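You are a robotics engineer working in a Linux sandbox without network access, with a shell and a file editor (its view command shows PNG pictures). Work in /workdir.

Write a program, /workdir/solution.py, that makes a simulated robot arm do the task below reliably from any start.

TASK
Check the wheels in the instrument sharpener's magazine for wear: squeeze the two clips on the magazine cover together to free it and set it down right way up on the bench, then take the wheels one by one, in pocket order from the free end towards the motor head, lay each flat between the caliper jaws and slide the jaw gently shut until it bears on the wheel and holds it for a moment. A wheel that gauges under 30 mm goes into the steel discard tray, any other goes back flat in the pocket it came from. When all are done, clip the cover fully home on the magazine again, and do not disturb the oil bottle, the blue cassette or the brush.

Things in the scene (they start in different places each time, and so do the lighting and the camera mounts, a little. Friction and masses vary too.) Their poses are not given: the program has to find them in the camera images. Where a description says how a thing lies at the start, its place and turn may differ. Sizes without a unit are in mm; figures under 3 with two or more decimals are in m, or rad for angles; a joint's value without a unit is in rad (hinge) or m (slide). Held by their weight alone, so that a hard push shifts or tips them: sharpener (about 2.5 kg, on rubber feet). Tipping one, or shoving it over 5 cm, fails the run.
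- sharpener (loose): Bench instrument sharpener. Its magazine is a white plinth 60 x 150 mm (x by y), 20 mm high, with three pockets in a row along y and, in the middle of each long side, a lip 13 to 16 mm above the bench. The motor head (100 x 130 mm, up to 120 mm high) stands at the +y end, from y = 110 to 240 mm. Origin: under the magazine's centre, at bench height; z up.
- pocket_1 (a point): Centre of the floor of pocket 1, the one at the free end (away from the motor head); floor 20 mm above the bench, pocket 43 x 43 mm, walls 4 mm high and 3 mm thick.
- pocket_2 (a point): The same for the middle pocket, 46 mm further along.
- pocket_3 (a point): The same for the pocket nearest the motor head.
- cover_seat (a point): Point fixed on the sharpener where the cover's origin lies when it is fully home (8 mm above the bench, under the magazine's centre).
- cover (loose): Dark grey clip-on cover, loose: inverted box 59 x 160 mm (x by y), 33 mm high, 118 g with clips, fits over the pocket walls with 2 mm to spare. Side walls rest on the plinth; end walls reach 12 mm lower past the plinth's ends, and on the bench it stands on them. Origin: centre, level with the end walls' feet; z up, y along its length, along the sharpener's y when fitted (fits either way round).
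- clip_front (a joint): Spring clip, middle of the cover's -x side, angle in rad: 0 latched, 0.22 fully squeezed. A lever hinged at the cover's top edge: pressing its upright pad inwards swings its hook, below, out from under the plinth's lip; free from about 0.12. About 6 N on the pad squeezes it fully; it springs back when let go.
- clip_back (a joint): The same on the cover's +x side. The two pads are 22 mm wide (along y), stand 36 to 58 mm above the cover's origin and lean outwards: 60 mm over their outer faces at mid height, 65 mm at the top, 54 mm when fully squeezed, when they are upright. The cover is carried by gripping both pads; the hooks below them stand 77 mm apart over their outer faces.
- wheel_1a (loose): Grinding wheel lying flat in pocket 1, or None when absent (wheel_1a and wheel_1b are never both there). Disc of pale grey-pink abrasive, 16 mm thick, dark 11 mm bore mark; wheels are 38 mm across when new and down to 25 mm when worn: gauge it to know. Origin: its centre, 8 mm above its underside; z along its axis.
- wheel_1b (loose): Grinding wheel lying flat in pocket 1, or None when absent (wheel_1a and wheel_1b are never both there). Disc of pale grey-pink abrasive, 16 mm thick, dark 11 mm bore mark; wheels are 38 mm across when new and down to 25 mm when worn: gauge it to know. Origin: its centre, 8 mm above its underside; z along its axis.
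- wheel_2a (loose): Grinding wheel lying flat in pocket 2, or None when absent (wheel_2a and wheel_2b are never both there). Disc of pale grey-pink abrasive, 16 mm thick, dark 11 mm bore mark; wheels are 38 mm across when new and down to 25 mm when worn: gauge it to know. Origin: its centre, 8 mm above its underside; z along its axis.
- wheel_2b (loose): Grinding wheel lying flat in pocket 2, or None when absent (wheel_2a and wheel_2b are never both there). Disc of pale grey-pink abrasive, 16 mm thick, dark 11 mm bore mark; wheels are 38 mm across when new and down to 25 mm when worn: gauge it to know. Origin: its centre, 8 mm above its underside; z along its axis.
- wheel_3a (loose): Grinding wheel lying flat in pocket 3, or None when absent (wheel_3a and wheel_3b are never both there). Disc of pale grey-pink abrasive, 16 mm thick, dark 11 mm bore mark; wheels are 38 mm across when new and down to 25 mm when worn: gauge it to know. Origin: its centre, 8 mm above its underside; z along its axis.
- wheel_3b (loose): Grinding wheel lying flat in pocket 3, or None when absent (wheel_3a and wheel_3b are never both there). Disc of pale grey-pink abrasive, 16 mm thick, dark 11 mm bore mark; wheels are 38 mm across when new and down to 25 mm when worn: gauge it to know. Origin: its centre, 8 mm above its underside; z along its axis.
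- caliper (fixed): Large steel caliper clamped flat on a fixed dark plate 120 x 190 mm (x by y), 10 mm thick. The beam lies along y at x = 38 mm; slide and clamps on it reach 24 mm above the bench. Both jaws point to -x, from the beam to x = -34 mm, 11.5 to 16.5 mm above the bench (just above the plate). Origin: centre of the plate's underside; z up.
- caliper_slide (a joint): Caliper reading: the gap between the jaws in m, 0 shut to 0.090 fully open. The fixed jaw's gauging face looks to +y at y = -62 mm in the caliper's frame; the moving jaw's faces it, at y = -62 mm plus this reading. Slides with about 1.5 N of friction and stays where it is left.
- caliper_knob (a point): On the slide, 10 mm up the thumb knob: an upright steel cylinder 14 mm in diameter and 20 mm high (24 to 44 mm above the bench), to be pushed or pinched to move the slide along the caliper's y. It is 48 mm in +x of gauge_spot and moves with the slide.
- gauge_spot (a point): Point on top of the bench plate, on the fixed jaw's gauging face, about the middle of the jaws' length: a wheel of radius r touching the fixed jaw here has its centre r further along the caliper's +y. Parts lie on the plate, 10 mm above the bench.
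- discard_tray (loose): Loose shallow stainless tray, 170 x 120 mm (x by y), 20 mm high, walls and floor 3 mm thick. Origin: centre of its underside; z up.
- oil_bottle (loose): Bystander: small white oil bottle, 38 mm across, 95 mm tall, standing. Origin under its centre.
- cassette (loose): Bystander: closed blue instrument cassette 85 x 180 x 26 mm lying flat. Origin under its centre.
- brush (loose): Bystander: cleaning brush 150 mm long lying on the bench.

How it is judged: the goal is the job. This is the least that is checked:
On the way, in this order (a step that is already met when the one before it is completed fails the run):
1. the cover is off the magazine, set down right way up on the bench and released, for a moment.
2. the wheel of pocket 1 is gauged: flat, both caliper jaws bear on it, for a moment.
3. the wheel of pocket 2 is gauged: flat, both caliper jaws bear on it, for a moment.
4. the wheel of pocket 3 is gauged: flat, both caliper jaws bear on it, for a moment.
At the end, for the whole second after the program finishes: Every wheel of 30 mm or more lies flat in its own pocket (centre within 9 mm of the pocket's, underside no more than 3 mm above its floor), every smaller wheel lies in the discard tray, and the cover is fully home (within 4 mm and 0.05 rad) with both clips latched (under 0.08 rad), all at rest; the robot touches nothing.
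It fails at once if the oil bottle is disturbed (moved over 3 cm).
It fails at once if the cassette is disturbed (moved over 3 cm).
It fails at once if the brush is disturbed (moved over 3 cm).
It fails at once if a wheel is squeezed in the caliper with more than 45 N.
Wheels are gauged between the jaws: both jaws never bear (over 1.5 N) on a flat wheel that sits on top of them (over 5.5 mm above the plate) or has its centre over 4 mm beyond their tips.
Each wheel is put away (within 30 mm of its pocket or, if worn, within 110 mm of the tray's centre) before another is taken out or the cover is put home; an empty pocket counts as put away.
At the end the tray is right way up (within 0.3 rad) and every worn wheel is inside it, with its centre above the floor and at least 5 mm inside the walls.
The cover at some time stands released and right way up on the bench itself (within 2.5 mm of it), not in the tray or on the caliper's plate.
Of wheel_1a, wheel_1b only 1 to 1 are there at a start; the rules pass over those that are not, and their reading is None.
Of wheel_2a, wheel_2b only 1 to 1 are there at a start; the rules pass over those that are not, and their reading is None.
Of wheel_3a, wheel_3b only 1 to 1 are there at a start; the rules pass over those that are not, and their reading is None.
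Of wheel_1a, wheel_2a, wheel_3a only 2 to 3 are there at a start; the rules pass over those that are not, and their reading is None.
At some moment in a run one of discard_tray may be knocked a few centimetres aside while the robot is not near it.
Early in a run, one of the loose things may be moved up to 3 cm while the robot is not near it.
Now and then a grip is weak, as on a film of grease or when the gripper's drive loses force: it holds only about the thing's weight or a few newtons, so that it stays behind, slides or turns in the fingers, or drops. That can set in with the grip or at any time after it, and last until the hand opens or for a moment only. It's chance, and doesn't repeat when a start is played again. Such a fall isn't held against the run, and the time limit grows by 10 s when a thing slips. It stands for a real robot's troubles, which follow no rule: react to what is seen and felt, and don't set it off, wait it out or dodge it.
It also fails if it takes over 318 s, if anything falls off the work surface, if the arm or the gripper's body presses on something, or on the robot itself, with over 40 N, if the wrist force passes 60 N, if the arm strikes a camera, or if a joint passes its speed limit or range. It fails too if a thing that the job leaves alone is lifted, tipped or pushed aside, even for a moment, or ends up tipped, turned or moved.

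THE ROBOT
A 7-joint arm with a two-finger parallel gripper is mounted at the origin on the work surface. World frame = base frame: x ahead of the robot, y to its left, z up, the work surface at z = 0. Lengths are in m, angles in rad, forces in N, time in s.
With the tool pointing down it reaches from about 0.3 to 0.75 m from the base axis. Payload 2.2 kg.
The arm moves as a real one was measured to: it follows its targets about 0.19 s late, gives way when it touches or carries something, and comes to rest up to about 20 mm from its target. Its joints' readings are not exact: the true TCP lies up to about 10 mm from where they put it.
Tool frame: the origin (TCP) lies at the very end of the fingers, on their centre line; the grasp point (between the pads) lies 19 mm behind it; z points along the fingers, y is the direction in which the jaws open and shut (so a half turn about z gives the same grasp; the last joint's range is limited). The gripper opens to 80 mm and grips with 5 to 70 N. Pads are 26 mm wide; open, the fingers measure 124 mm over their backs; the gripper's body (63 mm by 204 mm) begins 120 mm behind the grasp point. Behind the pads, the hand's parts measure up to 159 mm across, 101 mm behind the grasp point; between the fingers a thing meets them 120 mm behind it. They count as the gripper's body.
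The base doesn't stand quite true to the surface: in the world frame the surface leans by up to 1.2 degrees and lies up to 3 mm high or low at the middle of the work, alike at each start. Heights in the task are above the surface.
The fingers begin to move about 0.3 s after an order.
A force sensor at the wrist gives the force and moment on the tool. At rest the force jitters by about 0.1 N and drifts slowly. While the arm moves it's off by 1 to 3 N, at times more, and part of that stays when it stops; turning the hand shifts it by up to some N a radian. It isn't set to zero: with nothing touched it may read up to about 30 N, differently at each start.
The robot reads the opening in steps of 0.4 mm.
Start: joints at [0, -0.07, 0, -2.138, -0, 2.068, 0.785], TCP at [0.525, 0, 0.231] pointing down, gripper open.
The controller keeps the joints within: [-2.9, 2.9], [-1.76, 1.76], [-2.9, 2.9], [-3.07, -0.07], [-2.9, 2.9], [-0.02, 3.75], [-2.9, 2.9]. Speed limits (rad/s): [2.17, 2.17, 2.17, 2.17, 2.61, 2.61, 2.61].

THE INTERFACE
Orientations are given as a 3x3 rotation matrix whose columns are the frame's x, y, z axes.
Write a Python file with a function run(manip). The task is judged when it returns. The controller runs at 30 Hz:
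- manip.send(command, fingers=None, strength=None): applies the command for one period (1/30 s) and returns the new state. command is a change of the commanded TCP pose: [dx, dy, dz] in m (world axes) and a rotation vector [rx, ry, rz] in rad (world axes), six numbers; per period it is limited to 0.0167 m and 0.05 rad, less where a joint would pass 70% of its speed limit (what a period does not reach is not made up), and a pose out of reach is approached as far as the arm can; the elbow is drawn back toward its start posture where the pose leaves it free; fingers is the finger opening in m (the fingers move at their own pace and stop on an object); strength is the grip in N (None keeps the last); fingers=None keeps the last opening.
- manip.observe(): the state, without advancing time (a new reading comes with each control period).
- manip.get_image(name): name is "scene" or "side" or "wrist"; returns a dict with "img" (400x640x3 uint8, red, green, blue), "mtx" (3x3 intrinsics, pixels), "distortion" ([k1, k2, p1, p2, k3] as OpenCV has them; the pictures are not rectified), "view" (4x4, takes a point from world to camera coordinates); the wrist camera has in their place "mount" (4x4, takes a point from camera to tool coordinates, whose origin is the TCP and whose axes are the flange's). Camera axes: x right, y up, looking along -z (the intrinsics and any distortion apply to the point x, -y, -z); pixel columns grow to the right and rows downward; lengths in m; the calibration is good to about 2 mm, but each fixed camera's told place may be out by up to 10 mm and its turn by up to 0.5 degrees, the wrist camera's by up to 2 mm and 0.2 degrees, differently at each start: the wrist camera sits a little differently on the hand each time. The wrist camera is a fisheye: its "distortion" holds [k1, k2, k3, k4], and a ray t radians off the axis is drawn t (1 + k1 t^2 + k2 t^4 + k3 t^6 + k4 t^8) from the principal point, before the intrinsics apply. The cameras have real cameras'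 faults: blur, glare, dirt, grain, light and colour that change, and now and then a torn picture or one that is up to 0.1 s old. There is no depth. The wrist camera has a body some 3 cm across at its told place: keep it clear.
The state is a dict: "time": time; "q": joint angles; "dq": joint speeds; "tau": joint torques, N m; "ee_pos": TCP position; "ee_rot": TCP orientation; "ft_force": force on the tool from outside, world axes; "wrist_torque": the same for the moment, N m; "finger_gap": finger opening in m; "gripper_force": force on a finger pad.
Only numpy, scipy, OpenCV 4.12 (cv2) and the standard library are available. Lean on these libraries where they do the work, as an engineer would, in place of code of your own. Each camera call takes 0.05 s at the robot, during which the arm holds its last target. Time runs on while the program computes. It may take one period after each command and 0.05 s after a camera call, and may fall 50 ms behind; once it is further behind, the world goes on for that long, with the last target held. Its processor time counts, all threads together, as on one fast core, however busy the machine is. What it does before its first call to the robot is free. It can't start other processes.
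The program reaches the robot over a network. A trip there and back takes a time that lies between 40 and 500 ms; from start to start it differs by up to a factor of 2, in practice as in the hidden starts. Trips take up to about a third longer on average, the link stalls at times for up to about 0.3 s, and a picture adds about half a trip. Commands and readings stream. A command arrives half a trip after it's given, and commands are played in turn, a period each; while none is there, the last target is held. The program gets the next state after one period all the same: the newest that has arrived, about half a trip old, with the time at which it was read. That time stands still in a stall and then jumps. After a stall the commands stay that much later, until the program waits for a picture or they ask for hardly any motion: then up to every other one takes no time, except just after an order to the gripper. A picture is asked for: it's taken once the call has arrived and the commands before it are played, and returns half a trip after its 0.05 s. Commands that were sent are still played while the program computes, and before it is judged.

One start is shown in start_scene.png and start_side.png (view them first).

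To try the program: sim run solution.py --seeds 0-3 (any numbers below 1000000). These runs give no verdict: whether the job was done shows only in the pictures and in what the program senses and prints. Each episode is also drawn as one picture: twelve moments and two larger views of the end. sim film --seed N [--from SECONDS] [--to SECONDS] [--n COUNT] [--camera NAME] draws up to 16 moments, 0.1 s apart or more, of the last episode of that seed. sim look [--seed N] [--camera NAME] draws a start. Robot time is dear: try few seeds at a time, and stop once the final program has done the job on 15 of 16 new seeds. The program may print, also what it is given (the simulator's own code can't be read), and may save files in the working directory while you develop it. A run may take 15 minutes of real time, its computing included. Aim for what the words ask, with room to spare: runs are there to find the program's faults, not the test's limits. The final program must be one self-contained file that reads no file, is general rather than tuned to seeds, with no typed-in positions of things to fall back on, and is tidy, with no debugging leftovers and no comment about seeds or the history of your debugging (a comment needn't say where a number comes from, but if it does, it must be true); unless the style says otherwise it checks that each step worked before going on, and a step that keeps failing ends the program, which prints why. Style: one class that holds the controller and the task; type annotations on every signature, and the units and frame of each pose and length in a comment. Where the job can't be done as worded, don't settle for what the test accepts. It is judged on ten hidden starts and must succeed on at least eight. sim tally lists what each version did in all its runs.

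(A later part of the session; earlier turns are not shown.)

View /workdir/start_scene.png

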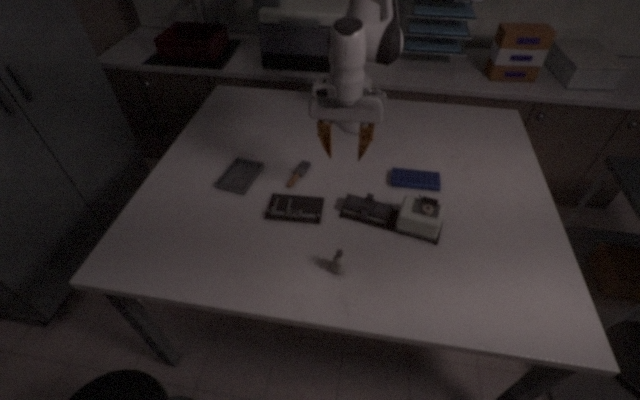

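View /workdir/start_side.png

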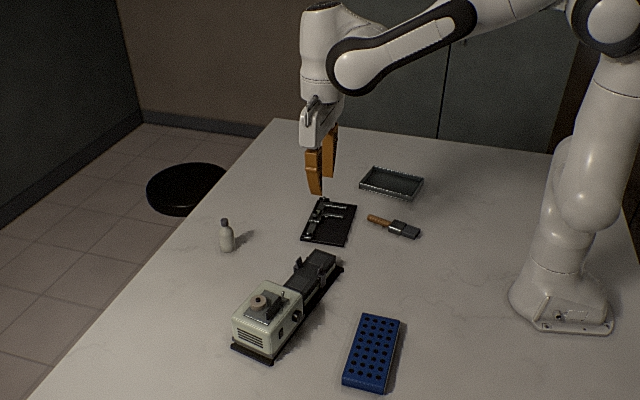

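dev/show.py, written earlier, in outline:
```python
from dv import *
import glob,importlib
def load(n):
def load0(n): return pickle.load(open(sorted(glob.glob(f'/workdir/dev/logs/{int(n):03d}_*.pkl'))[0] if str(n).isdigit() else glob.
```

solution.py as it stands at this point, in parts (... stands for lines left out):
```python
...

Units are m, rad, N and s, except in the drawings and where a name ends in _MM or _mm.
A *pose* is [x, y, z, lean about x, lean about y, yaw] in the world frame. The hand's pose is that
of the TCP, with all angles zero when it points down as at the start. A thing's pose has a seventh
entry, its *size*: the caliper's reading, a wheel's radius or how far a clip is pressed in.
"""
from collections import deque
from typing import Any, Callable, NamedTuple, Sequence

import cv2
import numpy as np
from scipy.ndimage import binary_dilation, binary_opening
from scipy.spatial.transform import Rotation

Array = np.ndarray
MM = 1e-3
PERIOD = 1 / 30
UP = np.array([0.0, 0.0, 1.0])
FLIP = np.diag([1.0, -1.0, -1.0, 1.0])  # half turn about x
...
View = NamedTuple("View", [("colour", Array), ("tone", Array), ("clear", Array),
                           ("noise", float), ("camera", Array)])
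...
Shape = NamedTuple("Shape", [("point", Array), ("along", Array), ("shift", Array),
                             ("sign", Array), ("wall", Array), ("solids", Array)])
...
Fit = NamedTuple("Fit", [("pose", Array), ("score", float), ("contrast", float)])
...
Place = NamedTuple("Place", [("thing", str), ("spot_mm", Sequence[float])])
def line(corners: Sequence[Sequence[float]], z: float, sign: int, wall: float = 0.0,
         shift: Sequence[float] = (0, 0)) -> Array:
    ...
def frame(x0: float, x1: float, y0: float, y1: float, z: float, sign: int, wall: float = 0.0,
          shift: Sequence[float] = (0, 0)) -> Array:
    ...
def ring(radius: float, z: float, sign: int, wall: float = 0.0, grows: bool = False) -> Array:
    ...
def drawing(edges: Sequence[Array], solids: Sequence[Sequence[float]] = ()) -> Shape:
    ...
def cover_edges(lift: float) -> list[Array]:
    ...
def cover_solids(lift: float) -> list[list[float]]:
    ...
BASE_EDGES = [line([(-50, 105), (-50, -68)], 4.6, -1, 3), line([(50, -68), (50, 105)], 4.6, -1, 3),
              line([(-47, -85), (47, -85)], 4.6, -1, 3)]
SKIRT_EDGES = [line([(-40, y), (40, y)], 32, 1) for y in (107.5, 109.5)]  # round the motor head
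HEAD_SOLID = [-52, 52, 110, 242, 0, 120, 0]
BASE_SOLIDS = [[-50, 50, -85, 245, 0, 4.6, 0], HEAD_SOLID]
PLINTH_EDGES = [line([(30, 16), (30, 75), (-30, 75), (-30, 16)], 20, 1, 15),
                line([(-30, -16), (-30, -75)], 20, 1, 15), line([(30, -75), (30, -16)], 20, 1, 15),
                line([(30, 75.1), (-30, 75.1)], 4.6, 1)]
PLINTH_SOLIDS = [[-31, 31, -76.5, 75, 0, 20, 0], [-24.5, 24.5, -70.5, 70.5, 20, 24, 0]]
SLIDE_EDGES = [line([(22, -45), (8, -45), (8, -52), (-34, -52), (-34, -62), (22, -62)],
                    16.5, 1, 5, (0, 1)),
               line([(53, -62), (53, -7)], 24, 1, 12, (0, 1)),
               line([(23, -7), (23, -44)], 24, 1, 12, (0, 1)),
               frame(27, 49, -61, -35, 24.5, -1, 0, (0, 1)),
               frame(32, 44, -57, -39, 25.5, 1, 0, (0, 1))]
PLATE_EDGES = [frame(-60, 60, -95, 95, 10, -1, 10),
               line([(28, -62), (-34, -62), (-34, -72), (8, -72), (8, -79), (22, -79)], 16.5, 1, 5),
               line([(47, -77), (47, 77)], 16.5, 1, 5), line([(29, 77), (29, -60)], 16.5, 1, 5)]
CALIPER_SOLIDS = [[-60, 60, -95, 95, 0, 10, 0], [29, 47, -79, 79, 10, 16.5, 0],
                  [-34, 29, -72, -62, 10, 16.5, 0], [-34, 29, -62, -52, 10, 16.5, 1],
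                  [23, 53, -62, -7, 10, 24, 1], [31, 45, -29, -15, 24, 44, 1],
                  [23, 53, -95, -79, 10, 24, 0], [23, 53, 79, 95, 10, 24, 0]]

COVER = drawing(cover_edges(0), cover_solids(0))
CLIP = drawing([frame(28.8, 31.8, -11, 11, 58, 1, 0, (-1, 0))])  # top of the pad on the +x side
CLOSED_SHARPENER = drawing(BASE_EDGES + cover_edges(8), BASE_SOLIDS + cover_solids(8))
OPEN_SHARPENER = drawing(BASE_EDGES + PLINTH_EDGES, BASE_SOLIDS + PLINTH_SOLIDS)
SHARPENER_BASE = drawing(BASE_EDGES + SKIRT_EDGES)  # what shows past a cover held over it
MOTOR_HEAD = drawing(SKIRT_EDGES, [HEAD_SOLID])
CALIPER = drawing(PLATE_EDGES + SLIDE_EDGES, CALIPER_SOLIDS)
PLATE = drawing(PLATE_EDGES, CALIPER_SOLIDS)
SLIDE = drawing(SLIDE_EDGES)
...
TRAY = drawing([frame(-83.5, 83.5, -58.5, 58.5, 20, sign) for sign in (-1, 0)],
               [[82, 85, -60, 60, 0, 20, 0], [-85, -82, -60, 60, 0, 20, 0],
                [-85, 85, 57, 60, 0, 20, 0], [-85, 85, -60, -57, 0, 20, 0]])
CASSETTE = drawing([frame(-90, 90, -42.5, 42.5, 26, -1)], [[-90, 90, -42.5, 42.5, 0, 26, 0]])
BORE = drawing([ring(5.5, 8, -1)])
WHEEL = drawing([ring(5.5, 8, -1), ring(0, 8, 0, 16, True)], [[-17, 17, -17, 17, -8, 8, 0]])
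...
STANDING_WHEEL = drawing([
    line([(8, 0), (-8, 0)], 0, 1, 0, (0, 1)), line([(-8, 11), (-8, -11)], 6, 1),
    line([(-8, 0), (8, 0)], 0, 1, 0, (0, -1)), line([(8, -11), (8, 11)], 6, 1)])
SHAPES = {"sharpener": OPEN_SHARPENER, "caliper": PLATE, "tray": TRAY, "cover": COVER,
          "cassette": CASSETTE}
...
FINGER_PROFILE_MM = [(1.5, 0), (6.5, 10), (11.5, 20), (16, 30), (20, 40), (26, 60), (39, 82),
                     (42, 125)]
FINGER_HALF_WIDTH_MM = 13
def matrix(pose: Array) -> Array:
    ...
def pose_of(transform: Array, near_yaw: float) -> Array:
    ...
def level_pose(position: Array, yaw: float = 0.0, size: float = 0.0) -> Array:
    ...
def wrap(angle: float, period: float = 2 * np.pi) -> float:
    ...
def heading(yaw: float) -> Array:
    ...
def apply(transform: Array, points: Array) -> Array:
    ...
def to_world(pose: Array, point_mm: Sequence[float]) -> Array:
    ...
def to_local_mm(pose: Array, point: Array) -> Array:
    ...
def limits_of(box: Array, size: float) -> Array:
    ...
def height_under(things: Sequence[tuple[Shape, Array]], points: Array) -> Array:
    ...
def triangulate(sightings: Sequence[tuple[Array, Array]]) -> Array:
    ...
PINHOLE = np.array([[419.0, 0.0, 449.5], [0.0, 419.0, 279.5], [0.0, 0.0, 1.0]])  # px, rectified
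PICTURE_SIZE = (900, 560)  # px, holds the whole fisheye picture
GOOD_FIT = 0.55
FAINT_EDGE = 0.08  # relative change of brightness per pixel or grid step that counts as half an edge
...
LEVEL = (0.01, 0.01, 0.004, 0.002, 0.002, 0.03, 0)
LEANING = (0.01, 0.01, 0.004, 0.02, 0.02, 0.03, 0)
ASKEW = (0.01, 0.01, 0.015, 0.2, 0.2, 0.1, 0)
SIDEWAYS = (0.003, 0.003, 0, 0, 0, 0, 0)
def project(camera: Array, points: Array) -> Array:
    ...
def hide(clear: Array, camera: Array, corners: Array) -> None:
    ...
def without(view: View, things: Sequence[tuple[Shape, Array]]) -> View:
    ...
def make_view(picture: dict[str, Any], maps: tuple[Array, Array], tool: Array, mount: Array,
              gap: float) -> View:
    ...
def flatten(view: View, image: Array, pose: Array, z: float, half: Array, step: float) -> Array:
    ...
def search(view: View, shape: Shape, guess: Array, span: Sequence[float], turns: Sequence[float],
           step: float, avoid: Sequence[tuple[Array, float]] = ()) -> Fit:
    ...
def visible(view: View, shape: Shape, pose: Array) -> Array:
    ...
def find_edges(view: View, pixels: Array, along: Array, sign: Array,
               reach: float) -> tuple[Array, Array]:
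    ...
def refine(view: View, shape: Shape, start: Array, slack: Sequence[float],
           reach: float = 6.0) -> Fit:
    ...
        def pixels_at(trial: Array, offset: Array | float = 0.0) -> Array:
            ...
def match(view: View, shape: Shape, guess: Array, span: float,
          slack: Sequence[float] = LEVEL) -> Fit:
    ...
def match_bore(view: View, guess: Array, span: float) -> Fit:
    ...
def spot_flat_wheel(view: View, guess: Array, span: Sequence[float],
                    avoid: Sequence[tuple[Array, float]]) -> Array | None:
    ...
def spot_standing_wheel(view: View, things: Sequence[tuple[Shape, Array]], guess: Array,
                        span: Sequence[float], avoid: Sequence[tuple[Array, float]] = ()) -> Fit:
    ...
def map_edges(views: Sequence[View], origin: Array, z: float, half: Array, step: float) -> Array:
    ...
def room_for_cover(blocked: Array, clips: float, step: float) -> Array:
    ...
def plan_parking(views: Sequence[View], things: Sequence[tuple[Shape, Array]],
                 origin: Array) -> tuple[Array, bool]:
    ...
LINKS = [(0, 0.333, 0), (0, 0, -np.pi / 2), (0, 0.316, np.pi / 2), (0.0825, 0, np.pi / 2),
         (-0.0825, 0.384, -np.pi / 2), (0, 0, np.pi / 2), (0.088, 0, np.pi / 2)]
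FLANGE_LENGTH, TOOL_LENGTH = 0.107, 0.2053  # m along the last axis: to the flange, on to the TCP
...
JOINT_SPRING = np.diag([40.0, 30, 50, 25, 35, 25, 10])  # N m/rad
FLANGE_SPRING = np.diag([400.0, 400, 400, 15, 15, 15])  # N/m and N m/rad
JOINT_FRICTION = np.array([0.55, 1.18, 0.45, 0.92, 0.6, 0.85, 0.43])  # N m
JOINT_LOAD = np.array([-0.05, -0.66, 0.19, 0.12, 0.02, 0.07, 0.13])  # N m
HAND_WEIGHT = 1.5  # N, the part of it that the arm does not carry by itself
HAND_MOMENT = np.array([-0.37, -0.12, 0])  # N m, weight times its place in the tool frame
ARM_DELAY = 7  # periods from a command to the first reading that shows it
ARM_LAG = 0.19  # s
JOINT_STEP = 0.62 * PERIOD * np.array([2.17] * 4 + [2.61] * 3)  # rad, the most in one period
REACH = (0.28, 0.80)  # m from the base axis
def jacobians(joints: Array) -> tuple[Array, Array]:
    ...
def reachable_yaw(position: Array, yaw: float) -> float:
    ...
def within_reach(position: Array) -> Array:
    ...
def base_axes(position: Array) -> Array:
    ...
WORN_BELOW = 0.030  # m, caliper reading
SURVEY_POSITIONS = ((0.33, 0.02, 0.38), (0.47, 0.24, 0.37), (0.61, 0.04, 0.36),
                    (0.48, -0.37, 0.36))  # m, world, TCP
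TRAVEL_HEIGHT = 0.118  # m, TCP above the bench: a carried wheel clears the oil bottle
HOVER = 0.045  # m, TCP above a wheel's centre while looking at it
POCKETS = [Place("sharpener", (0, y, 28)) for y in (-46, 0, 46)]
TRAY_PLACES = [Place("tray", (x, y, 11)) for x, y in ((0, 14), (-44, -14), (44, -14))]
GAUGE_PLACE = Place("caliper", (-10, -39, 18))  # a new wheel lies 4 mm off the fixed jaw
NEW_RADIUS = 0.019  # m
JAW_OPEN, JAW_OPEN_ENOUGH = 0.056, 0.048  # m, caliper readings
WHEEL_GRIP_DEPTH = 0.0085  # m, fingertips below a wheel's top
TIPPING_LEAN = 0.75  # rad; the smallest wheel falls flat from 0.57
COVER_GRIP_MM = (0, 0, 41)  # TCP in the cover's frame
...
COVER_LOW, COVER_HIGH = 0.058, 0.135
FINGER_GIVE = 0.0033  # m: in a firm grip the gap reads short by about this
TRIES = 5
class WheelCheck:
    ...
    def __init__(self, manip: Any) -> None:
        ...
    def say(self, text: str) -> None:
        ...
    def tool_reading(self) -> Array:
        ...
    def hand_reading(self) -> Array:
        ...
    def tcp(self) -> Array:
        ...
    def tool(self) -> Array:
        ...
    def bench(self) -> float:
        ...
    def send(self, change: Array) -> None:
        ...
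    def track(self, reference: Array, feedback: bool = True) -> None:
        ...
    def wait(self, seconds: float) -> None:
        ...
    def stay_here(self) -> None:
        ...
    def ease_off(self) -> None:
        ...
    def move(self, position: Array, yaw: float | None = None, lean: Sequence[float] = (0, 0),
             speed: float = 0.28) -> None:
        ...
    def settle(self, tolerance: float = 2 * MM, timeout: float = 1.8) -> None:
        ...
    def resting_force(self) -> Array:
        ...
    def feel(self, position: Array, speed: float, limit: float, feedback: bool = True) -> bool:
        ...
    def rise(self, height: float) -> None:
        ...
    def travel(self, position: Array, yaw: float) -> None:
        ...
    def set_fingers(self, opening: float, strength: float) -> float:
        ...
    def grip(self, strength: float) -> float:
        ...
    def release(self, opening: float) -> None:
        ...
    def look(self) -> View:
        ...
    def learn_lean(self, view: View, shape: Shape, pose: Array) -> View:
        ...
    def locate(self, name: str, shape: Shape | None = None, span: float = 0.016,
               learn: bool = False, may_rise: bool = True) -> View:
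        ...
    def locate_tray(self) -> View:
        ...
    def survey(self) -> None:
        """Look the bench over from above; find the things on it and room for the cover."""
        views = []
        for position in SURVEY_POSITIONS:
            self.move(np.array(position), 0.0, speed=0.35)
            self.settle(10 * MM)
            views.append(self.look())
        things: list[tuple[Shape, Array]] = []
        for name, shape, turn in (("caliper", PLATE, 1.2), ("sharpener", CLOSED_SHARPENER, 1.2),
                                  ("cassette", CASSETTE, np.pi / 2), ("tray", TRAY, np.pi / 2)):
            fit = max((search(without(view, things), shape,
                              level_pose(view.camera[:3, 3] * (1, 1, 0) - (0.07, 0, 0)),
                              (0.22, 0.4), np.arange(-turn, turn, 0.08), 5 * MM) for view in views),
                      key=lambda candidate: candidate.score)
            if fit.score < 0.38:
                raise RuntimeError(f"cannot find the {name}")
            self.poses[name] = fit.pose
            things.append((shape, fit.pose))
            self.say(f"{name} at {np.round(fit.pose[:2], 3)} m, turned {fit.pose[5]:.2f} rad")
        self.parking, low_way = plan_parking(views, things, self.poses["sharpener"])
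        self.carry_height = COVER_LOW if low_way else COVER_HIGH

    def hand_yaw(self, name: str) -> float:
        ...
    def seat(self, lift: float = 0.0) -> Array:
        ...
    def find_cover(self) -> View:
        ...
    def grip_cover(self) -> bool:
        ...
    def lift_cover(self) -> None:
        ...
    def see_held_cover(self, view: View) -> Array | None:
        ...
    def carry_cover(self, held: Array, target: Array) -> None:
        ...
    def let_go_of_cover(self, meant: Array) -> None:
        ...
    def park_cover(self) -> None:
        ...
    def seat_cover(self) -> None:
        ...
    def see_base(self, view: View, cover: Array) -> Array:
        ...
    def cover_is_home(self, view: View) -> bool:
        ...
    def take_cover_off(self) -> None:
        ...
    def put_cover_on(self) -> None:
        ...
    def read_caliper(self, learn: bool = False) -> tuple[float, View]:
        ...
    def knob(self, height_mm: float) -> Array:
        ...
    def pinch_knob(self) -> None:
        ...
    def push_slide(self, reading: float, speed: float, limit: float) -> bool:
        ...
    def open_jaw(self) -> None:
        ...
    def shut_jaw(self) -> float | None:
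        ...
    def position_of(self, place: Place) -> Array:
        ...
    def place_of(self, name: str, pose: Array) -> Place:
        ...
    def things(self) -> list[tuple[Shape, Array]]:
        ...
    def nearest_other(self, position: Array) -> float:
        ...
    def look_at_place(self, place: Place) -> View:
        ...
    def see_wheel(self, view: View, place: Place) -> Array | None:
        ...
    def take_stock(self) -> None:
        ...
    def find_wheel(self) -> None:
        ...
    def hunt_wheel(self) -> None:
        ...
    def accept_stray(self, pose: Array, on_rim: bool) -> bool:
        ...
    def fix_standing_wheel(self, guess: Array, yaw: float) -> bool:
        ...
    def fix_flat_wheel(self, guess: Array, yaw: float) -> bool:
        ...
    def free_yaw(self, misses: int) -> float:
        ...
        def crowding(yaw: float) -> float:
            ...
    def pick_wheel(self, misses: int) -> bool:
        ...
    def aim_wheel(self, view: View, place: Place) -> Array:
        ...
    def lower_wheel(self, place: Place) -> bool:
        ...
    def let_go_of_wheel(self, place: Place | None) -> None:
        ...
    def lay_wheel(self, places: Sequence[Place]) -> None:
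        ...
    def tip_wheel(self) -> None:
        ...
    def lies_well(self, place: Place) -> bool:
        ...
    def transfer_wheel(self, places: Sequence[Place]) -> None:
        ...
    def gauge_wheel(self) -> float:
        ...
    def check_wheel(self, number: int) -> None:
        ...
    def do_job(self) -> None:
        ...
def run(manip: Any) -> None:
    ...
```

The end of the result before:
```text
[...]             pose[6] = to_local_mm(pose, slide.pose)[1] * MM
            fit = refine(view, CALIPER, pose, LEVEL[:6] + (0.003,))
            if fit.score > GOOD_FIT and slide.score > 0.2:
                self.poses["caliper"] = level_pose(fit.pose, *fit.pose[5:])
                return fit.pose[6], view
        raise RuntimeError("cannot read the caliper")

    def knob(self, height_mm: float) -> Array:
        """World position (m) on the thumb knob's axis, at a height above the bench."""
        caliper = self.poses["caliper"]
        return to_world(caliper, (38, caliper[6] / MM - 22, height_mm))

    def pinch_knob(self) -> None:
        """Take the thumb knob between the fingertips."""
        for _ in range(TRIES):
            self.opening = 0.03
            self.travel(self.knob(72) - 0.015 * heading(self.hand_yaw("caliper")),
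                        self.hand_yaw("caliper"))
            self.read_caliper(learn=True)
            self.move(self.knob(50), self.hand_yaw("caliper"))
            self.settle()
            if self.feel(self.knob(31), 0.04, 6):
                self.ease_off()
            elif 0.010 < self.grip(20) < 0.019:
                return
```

```bash
cd /workdir; sed -i 's/from typing import Any, Callable, NamedTuple/from typing import Any, NamedTuple/' solution.py; for n in 227 1006 1265 1295; do sed -n ${n}p solution.py; done; sed -n '1130,1500p' solution.py; cd dev; python3 - <<'E'
from show import *
for n in (4,5,6,7,9,10,12,14,17,18,19):
    L=load0(n);ids=[i for i,p in enumerate(L['pics']) if p[3].startswith('find_cover<take')];i=ids[-1]
    c=max([x for x in L['fits'] if x[0]==i and x[1]=='COVER'],key=lambda x:x[4]);s=[x for x in L['fits'] if x[1]=='CLOSED_SHARPENER'][-1]
    print(n,c[3].round(3),round(c[4],2),round(c[3][2]-s[3][2],4))
E
```

```text
FAINT_EDGE = 0.08  # relative change of brightness per pixel or grid step that counts as half an edge
        """Open the hand, and note the cover at the pose `meant` or under the place where it fell."""
        self.say(f"found the wheel {'on its rim' if on_rim else 'flat'} at {np.round(pose[:3], 3)} m")
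        """A hand yaw (rad) that leaves the fingers room beside a stray wheel; others after misses."""
                return
            self.say("the fingers missed the knob")
            self.release(0.03)
        raise RuntimeError("cannot pinch the caliper's knob")

    def push_slide(self, reading: float, speed: float, limit: float) -> bool:
        """With the knob pinched, slide towards a reading (m); True if stopped by `limit` N."""
        caliper = self.poses["caliper"]
        way = (reading - caliper[6]) * heading(caliper[5] + np.pi / 2)
        return self.feel(self.tcp() + way, speed, limit, feedback=False)

    def open_jaw(self) -> None:
        """Slide the jaw open far enough for any wheel, and let go of the knob."""
        for _ in range(TRIES):
            if self.held_gap is None:
                self.pinch_knob()
            if self.push_slide(JAW_OPEN, 0.04, 25):
                self.ease_off()
            self.release(0.03)
            self.rise(self.knob(60)[2])
            self.settle(4 * MM)
            if self.read_caliper()[0] > JAW_OPEN_ENOUGH:
                return
            self.say("the jaw did not come open")
        raise RuntimeError("cannot open the caliper")

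    def shut_jaw(self) -> float | None:
        """Slide the jaw gently onto the wheel; return the reading (m) if it held the wheel."""
        self.pinch_knob()
        self.wait(0.2)
        baseline = self.resting_force()
        self.push_slide(0.003, 0.016, 6.5)
        self.wait(1.2)
        reading, view = self.read_caliper()
        caliper = self.poses["caliper"]
        force = (self.resting_force() - baseline) @ heading(caliper[5] + np.pi / 2)
        self.ease_off()
        between = level_pose(to_world(caliper, (-10, reading / MM / 2 - 62, 18)), 0, reading / 2)
        wheel = match_bore(view, between, 0.014)
        off_centre_mm = to_local_mm(caliper, wheel.pose)[1] - to_local_mm(caliper, between)[1]
        if (force < 5 or self.lost_at is not None or not 0.023 < reading < 0.040
                or wheel.score < GOOD_FIT or abs(off_centre_mm) > 1.5):
            self.say(f"the jaws do not hold the wheel: {force:.1f} N at {reading / MM:.1f} mm")
            return None
        self.say(f"the jaws hold the wheel with {force:.1f} N at {reading / MM:.1f} mm")
        self.wheel, self.wheel_place = wheel.pose, self.place_of("caliper", wheel.pose)
        return reading

    # ----- The wheels -----

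    def position_of(self, place: Place) -> Array:
        """World position (m) of a place."""
        return to_world(self.poses[place.thing], place.spot_mm)

    def place_of(self, name: str, pose: Array) -> Place:
        """The place on a thing where a pose lies."""
        return Place(name, tuple(to_local_mm(self.poses[name], pose)))

    def things(self) -> list[tuple[Shape, Array]]:
        """The shapes and poses of all that is known, but for the wheel that is being checked."""
        return ([(SHAPES[name], pose) for name, pose in self.poses.items()]
                + [(WHEEL, level_pose(self.position_of(place))) for place in self.other_wheels])

    def nearest_other(self, position: Array) -> float:
        """Distance (m) from a position (m, world) to the nearest of the other wheels."""
        return min((np.linalg.norm(self.position_of(place) - position[:3])
                    for place in self.other_wheels), default=np.inf)

    def look_at_place(self, place: Place) -> View:
        """Hover over a place and update the pose of the thing it is on."""
        yaw = self.hand_yaw(place.thing)
        if place.thing == "tray":  # with the camera over its middle
            self.travel(self.poses["tray"][:3] + (TRAVEL_HEIGHT + 0.01) * UP - 0.05 * heading(yaw),
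                        yaw)
            return self.locate_tray()
        self.travel(self.position_of(place) + HOVER * UP, yaw)
        return self.locate(place.thing)

    def see_wheel(self, view: View, place: Place) -> Array | None:
        """The pose of a wheel that a view shows at a place, if there is one."""
        fit = match_bore(view, level_pose(self.position_of(place), 0, self.wheel[6]), 0.014)
        return fit.pose if fit.score > GOOD_FIT else None

    def take_stock(self) -> None:
        """Note which pockets hold a wheel; one that seems empty gets a second look."""
        self.opening = 2 * NEW_RADIUS + 0.014
        view = self.look_at_place(POCKETS[0])
        self.other_wheels = [pocket for pocket in POCKETS
                             if self.see_wheel(view, pocket) is not None
                             or self.see_wheel(self.look_at_place(pocket), pocket) is not None]

    def find_wheel(self) -> None:
        """Hover over the wheel that is being checked and update its pose."""
        self.opening = 2 * self.wheel[6] + 0.014
        if self.wheel_place is not None:
            for _ in range(2):
                seen = self.see_wheel(self.look_at_place(self.wheel_place), self.wheel_place)
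                if seen is not None:
                    self.wheel = seen
                    return
            self.say("the wheel is not where it was left")
            self.wheel[:3], self.wheel_place = self.position_of(self.wheel_place), None
        self.hunt_wheel()

    def hunt_wheel(self) -> None:
        """Look for a wheel that has gone astray, round where it was last, and fix its pose."""
        self.opening = 0.08
        yaw = reachable_yaw(self.wheel, self.reference[5])
        ahead, centre = heading(yaw), np.array([*self.wheel[:2], self.bench()])
        aside, span = np.cross(UP, ahead), (0.14, 0.2)
        self.rise(self.bench() + 0.14)
        for x, y in ((0, 0), (-0.14, 0), (0.14, 0), (0, 0.22), (0, -0.22), (-0.17, -0.22),
                     (-0.17, 0.22), (0.17, 0.22), (0.17, -0.22)):
            over = within_reach(centre + (x - 0.05) * ahead + y * aside) + 0.19 * UP
            self.travel(over, reachable_yaw(over, yaw))
            view = without(self.look(), [(MOTOR_HEAD, self.poses["sharpener"])])
            guess = level_pose(over + 0.05 * ahead - 0.175 * UP, yaw, self.wheel[6])
            eye = view.camera[:3, 3]
            others = [eye + (other - eye) * (guess[2] - eye[2]) / (other[2] - eye[2])
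                      for other in map(self.position_of, self.other_wheels)]
            flat = spot_flat_wheel(view, guess, span, [(other, 0.015) for other in others])
            if flat is not None and self.fix_flat_wheel(flat, yaw):
                return
            standing = spot_standing_wheel(view, self.things(), guess, span,
                                           [(other, 0.022) for other in others])
            if standing.contrast > 0.33 and self.fix_standing_wheel(standing.pose, yaw):
                return
        raise RuntimeError("cannot find the wheel anywhere near where it fell")

    def accept_stray(self, pose: Array, on_rim: bool) -> bool:
        """Take a wheel found at a pose for the stray one, unless it is one of the others."""
        if np.linalg.norm(pose[:2] - self.poses["tray"][:2]) < 0.11:
            self.locate_tray()
        if not -0.004 < pose[2] - self.bench() < 0.075 or self.nearest_other(pose) < 0.015:
            return False
        self.say(f"found the wheel {'on its rim' if on_rim else 'flat'} at {np.round(pose[:3], 3)} m")
        self.wheel, self.on_rim = pose, on_rim
        return True

    def fix_standing_wheel(self, guess: Array, yaw: float) -> bool:
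        """Find the pose of what seems a wheel on its rim by viewing it from straight above."""
        yaw = reachable_yaw(guess, yaw)
        over = np.array([*guess[:2], self.bench() + 0.135]) - 0.045 * heading(yaw)
        self.travel(within_reach(over), yaw)
        view = self.look()
        guess[2] = guess[6] + max(self.bench(), height_under(self.things(), guess[None])[0])
        fit = spot_standing_wheel(view, self.things(), guess, (0.02, 0.02))
        return fit.contrast > 0.42 and self.accept_stray(fit.pose, True)

    def fix_flat_wheel(self, guess: Array, yaw: float) -> bool:
        """Find the height of a wheel seen near a pose by viewing it from two sides."""
        yaw, sightings = reachable_yaw(guess, yaw), []
        for back in (0.11, 0.0):
            over = np.array([*guess[:2], self.bench() + 0.135]) - back * heading(yaw)
            self.travel(within_reach(over), yaw)
            view = self.look()
            fit = match_bore(view, guess, 0.018)
            if fit.score < GOOD_FIT:
                return False
            guess = fit.pose
            sightings.append((view.camera[:3, 3], to_world(guess, (0, 0, 8))))
        centre = triangulate(sightings) - 0.008 * UP
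        return self.accept_stray(level_pose(centre, 0, guess[6]), False)

    def free_yaw(self, misses: int) -> float:
        """A hand yaw (rad) that leaves the fingers room beside a stray wheel; others after misses."""
        things = self.things()
        gap_mm, tip_mm = self.wheel[6] / MM + 6, 8 - WHEEL_GRIP_DEPTH / MM
        hand_mm = [(x, side * (gap_mm + y), tip_mm + back) for side in (-1, 1)
                   for x in (-15, -7, 0, 7, 15) for y, back in [(-4, 0), *FINGER_PROFILE_MM[:6]]]
        camera_mm = (FLIP @ self.mount)[:3, 3] / MM
        hand_mm += [camera_mm + (x, y, tip_mm - 20) for x in (-20, 20) for y in (-20, 20)]

        def crowding(yaw: float) -> float:
            points = to_world(level_pose(self.wheel, yaw), hand_mm)
            blocked = np.maximum(height_under(things, points) + MM - points[:, 2], 0).sum()
            return blocked + 0.1 * MM * abs(yaw - self.reference[5])

        yaws = [reachable_yaw(self.wheel, self.reference[5] + turn)
                for turn in np.arange(-4, 4) * np.pi / 8]
        return sorted(yaws, key=crowding)[max(0, 2 * misses - 2) % len(yaws)]

    def pick_wheel(self, misses: int) -> bool:
        """Take the wheel, just seen from above, by its rim and lift it, after some misses."""
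        self.opening = 2 * self.wheel[6] + 0.014
        if self.on_rim:
            yaw = self.reference[5] + wrap(self.wheel[5] - self.reference[5], np.pi)
            self.travel(self.wheel[:3] + 0.06 * UP, reachable_yaw(self.wheel, yaw))
        elif self.wheel_place is None:
            self.travel(self.wheel[:3] + 0.06 * UP, self.free_yaw(misses))
            fit = match_bore(self.look(), self.wheel, 0.012)
            if fit.score < GOOD_FIT:
                return False
            self.wheel = fit.pose
        top = self.wheel[:3] + (self.wheel[6] if self.on_rim else 0.008) * UP
        depth = WHEEL_GRIP_DEPTH + self.on_rim * (self.wheel[6] - 0.002)
        if self.wheel_place is not None and self.wheel_place.thing == "caliper":
            # A small wheel is taken a little off centre, to keep the pads off the fixed jaw.
            clear_mm = FINGER_HALF_WIDTH_MM + 2.5 - 62 - to_local_mm(self.poses["caliper"], top)[1]
            top += np.clip(clear_mm, 0, 3) * MM * heading(self.poses["caliper"][5] + np.pi / 2)
        self.move(top + 0.007 * UP)
        self.settle()
        if self.feel(top - depth * UP, 0.03, 5):
            self.ease_off()
            if self.tcp()[2] > top[2] - depth / 2:
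                self.say("the fingers met something beside the wheel")
                self.wheel_place = None
                return False
        self.settle(1.2 * MM, 0.5)
        width = self.grip(20)
        if not (0.014 if self.on_rim else 0.020) < width < 0.044:
            self.say(f"the fingers closed to {width / MM:.1f} mm, which is no wheel")
            self.release(0.054)
            self.wheel_place = None
            return False
        self.grip_height = self.wheel[2] - self.tcp()[2]
        self.wheel[6] = np.clip(width / 2 + MM, 0.0125, self.wheel[6])
        self.move(self.reference[:3] + 0.022 * UP, speed=0.08)
        self.wait(0.2)
        return True

    def aim_wheel(self, view: View, place: Place) -> Array:
        """The TCP position (m, world) that puts the held wheel on a place, both just seen."""
        held = level_pose(self.tcp() + self.grip_height * UP)
        fit = match_bore(view, held, 0.012)
        centre = fit.pose[:3] if fit.score > GOOD_FIT else held[:3]
        return self.tcp() + self.position_of(place) - centre

    def lower_wheel(self, place: Place) -> bool:
        """Carry the held wheel down onto a place; True if nothing stopped it short of there."""
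        in_tray = place.thing == "tray"
        down = self.aim_wheel(self.look_at_place(place), place)
        if self.lost_at is not None:
            return False
        self.move(down + (0.024 if in_tray else 0.013) * UP)
        self.settle(2.5 * MM)
        if place in POCKETS:  # a new wheel fits with little to spare
            down = self.aim_wheel(self.locate("sharpener"), place)
            self.move(down + 0.011 * UP)
            self.settle(0.9 * MM)
        touched = self.feel(down - (0.015 if in_tray else 0.004) * UP, 0.018, 3.5)
        self.ease_off()
        short = self.tcp()[2] - down[2]
        if in_tray and touched and all(other.thing != "tray" for other in self.other_wheels):
            # The empty tray's floor gives its height, which pictures of bright steel do not.
            self.poses["tray"][2] += short
            return True
        return short < (5 if in_tray else 3) * MM

    def let_go_of_wheel(self, place: Place | None) -> None:
        """Open the hand, and note the wheel at a place, or as astray if it is at none."""
        self.wheel_place, self.on_rim = place, False
        self.wheel[:3] = self.tcp()
        if self.lost_at is not None:
            self.say("the wheel slipped out of the fingers")
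            self.wheel_place, self.wheel[:3] = None, self.lost_at
        self.release(self.held_gap + 0.015)

    def lay_wheel(self, places: Sequence[Place]) -> None:
        """Lay the held wheel on the first of some places where it comes all the way down."""
        for place in places:
            if self.lost_at is None and self.lower_wheel(place):
                self.let_go_of_wheel(place)
                return
        if self.lost_at is None:
            self.say("the wheel did not come all the way down")
        self.let_go_of_wheel(None)

    def tip_wheel(self) -> None:
        """Set a wheel that is held upright down on the caliper's plate aslant, to fall flat."""
        caliper = self.poses["caliper"]
        spot = to_world(caliper, (-22, 62, 10))
        yaw = reachable_yaw(spot, caliper[5] + np.pi / 2)
        self.travel(spot + 0.07 * UP, yaw)
        if self.lost_at is None:
            self.move(spot + 0.035 * UP, lean=TIPPING_LEAN * heading(yaw - np.pi / 2)[:2])
            self.settle(5 * MM)
            self.feel(spot, 0.02, 3.5)
            self.ease_off()
        self.let_go_of_wheel(None)
        self.rise(self.tcp()[2] + 0.05)
        self.move(self.reference[:3] + 0.03 * UP)

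    def lies_well(self, place: Place) -> bool:
        """Whether the wheel, as just seen, lies at a place, clear of the walls or jaws there."""
        spot_mm = to_local_mm(self.poses[place.thing], self.wheel)
        if place.thing == "tray":
            return bool(np.all(np.abs(spot_mm) < (76, 51, 21)))
        room_mm = min(22 - self.wheel[6] / MM, 5) if place in POCKETS else 4
        return self.wheel_place == place and np.abs(spot_mm - place.spot_mm).max() < room_mm

    def transfer_wheel(self, places: Sequence[Place]) -> None:
        """Move the wheel that is being checked to one of some places; see that it lies there."""
        misses = 0
        for _ in range(TRIES + 2):
            self.find_wheel()
            if self.lies_well(places[0]):
                return
            if not self.pick_wheel(misses):
                misses += 1
            elif self.on_rim:
                self.tip_wheel()
            else:
                self.lay_wheel(places)
        raise RuntimeError(f"cannot lay the wheel flat on the {places[0].thing}")

    def gauge_wheel(self) -> float:
        """Take the wheel that is being checked to the caliper and return its diameter (m)."""
        for attempt in range(TRIES):
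            if self.wheel_place != GAUGE_PLACE:
                self.transfer_wheel([GAUGE_PLACE])
            reading = self.shut_jaw()
            self.open_jaw()
            if reading is not None:
                return reading
            if attempt % 2:
                self.wheel_place = None
        raise RuntimeError("cannot get both jaws to bear on the wheel")

    def check_wheel(self, number: int) -> None:
        """Gauge the wheel of a pocket (1 to 3) and put it away."""
        pocket = POCKETS[number - 1]
        if pocket not in self.other_wheels:
            self.say(f"pocket {number} is empty")
            return
        self.other_wheels.remove(pocket)
        self.wheel = level_pose(self.position_of(pocket), 0, NEW_RADIUS)
        self.wheel_place, self.on_rim = pocket, False
        diameter = self.gauge_wheel()
        places = [pocket]
        if diameter < WORN_BELOW:
            places = sorted(TRAY_PLACES, reverse=True,
                            key=lambda place: self.nearest_other(self.position_of(place)))
        self.transfer_wheel(places)
        away = self.place_of(places[0].thing, self.wheel)
        self.other_wheels.append(away)
        self.say(f"wheel {number} gauged {diameter / MM:.1f} mm and lies in the {away.thing} "
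                 f"at {np.round(away.spot_mm[:2], 1)} mm")

    def do_job(self) -> None:
        """The whole job."""
        self.survey()
        self.travel(to_world(self.poses["caliper"], (10, 30, 120)), self.hand_yaw("caliper"))
        self.locate("caliper", span=0.035, learn=True)
        if self.read_caliper()[0] < JAW_OPEN_ENOUGH:
            self.open_jaw()
        self.take_cover_off()
        self.take_stock()
        for number in (1, 2, 3):
            self.check_wheel(number)
        self.put_cover_on()
        self.say("done")


def run(manip: Any) -> None:
    """Do the wheel check; if a step keeps failing, stop and say why."""
    job = WheelCheck(manip)
    try:
        job.do_job()
    except RuntimeError as failure:
        job.say(f"stopped: {failure}")
4 [ 0.667 -0.208 -0.002 -0.009 -0.001 -0.165  0.   ] 0.82 -0.0016
5 [ 0.492  0.014 -0.002 -0.005 -0.012 -0.082  0.   ] 0.89 -0.002
6 [ 0.454  0.009 -0.002  0.001 -0.013 -0.165  0.   ] 0.98 -0.0019
7 [ 0.633 -0.05  -0.001 -0.016  0.002 -0.006  0.   ] 0.94 -0.0023
9 [ 0.455  0.009 -0.002  0.    -0.017 -0.164  0.   ] 0.98 -0.0021
10 [ 0.492  0.014 -0.002 -0.004 -0.01  -0.083  0.   ] 0.89 -0.0019
12 [ 0.427  0.03   0.001  0.012 -0.007  0.119  0.   ] 0.99 -0.0001
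14 [ 0.47   0.044  0.001  0.009 -0.011  0.159  0.   ] 0.99 -0.0002
17 [ 0.538  0.181  0.001  0.009 -0.013 -0.161  0.   ] 0.99 0.0003
18 [ 0.689 -0.099 -0.002 -0.022 -0.008  0.16   0.   ] 0.92 -0.0032
19 [ 0.473  0.121 -0.001 -0.001 -0.006  0.158  0.   ] 0.91 -0.0016
```

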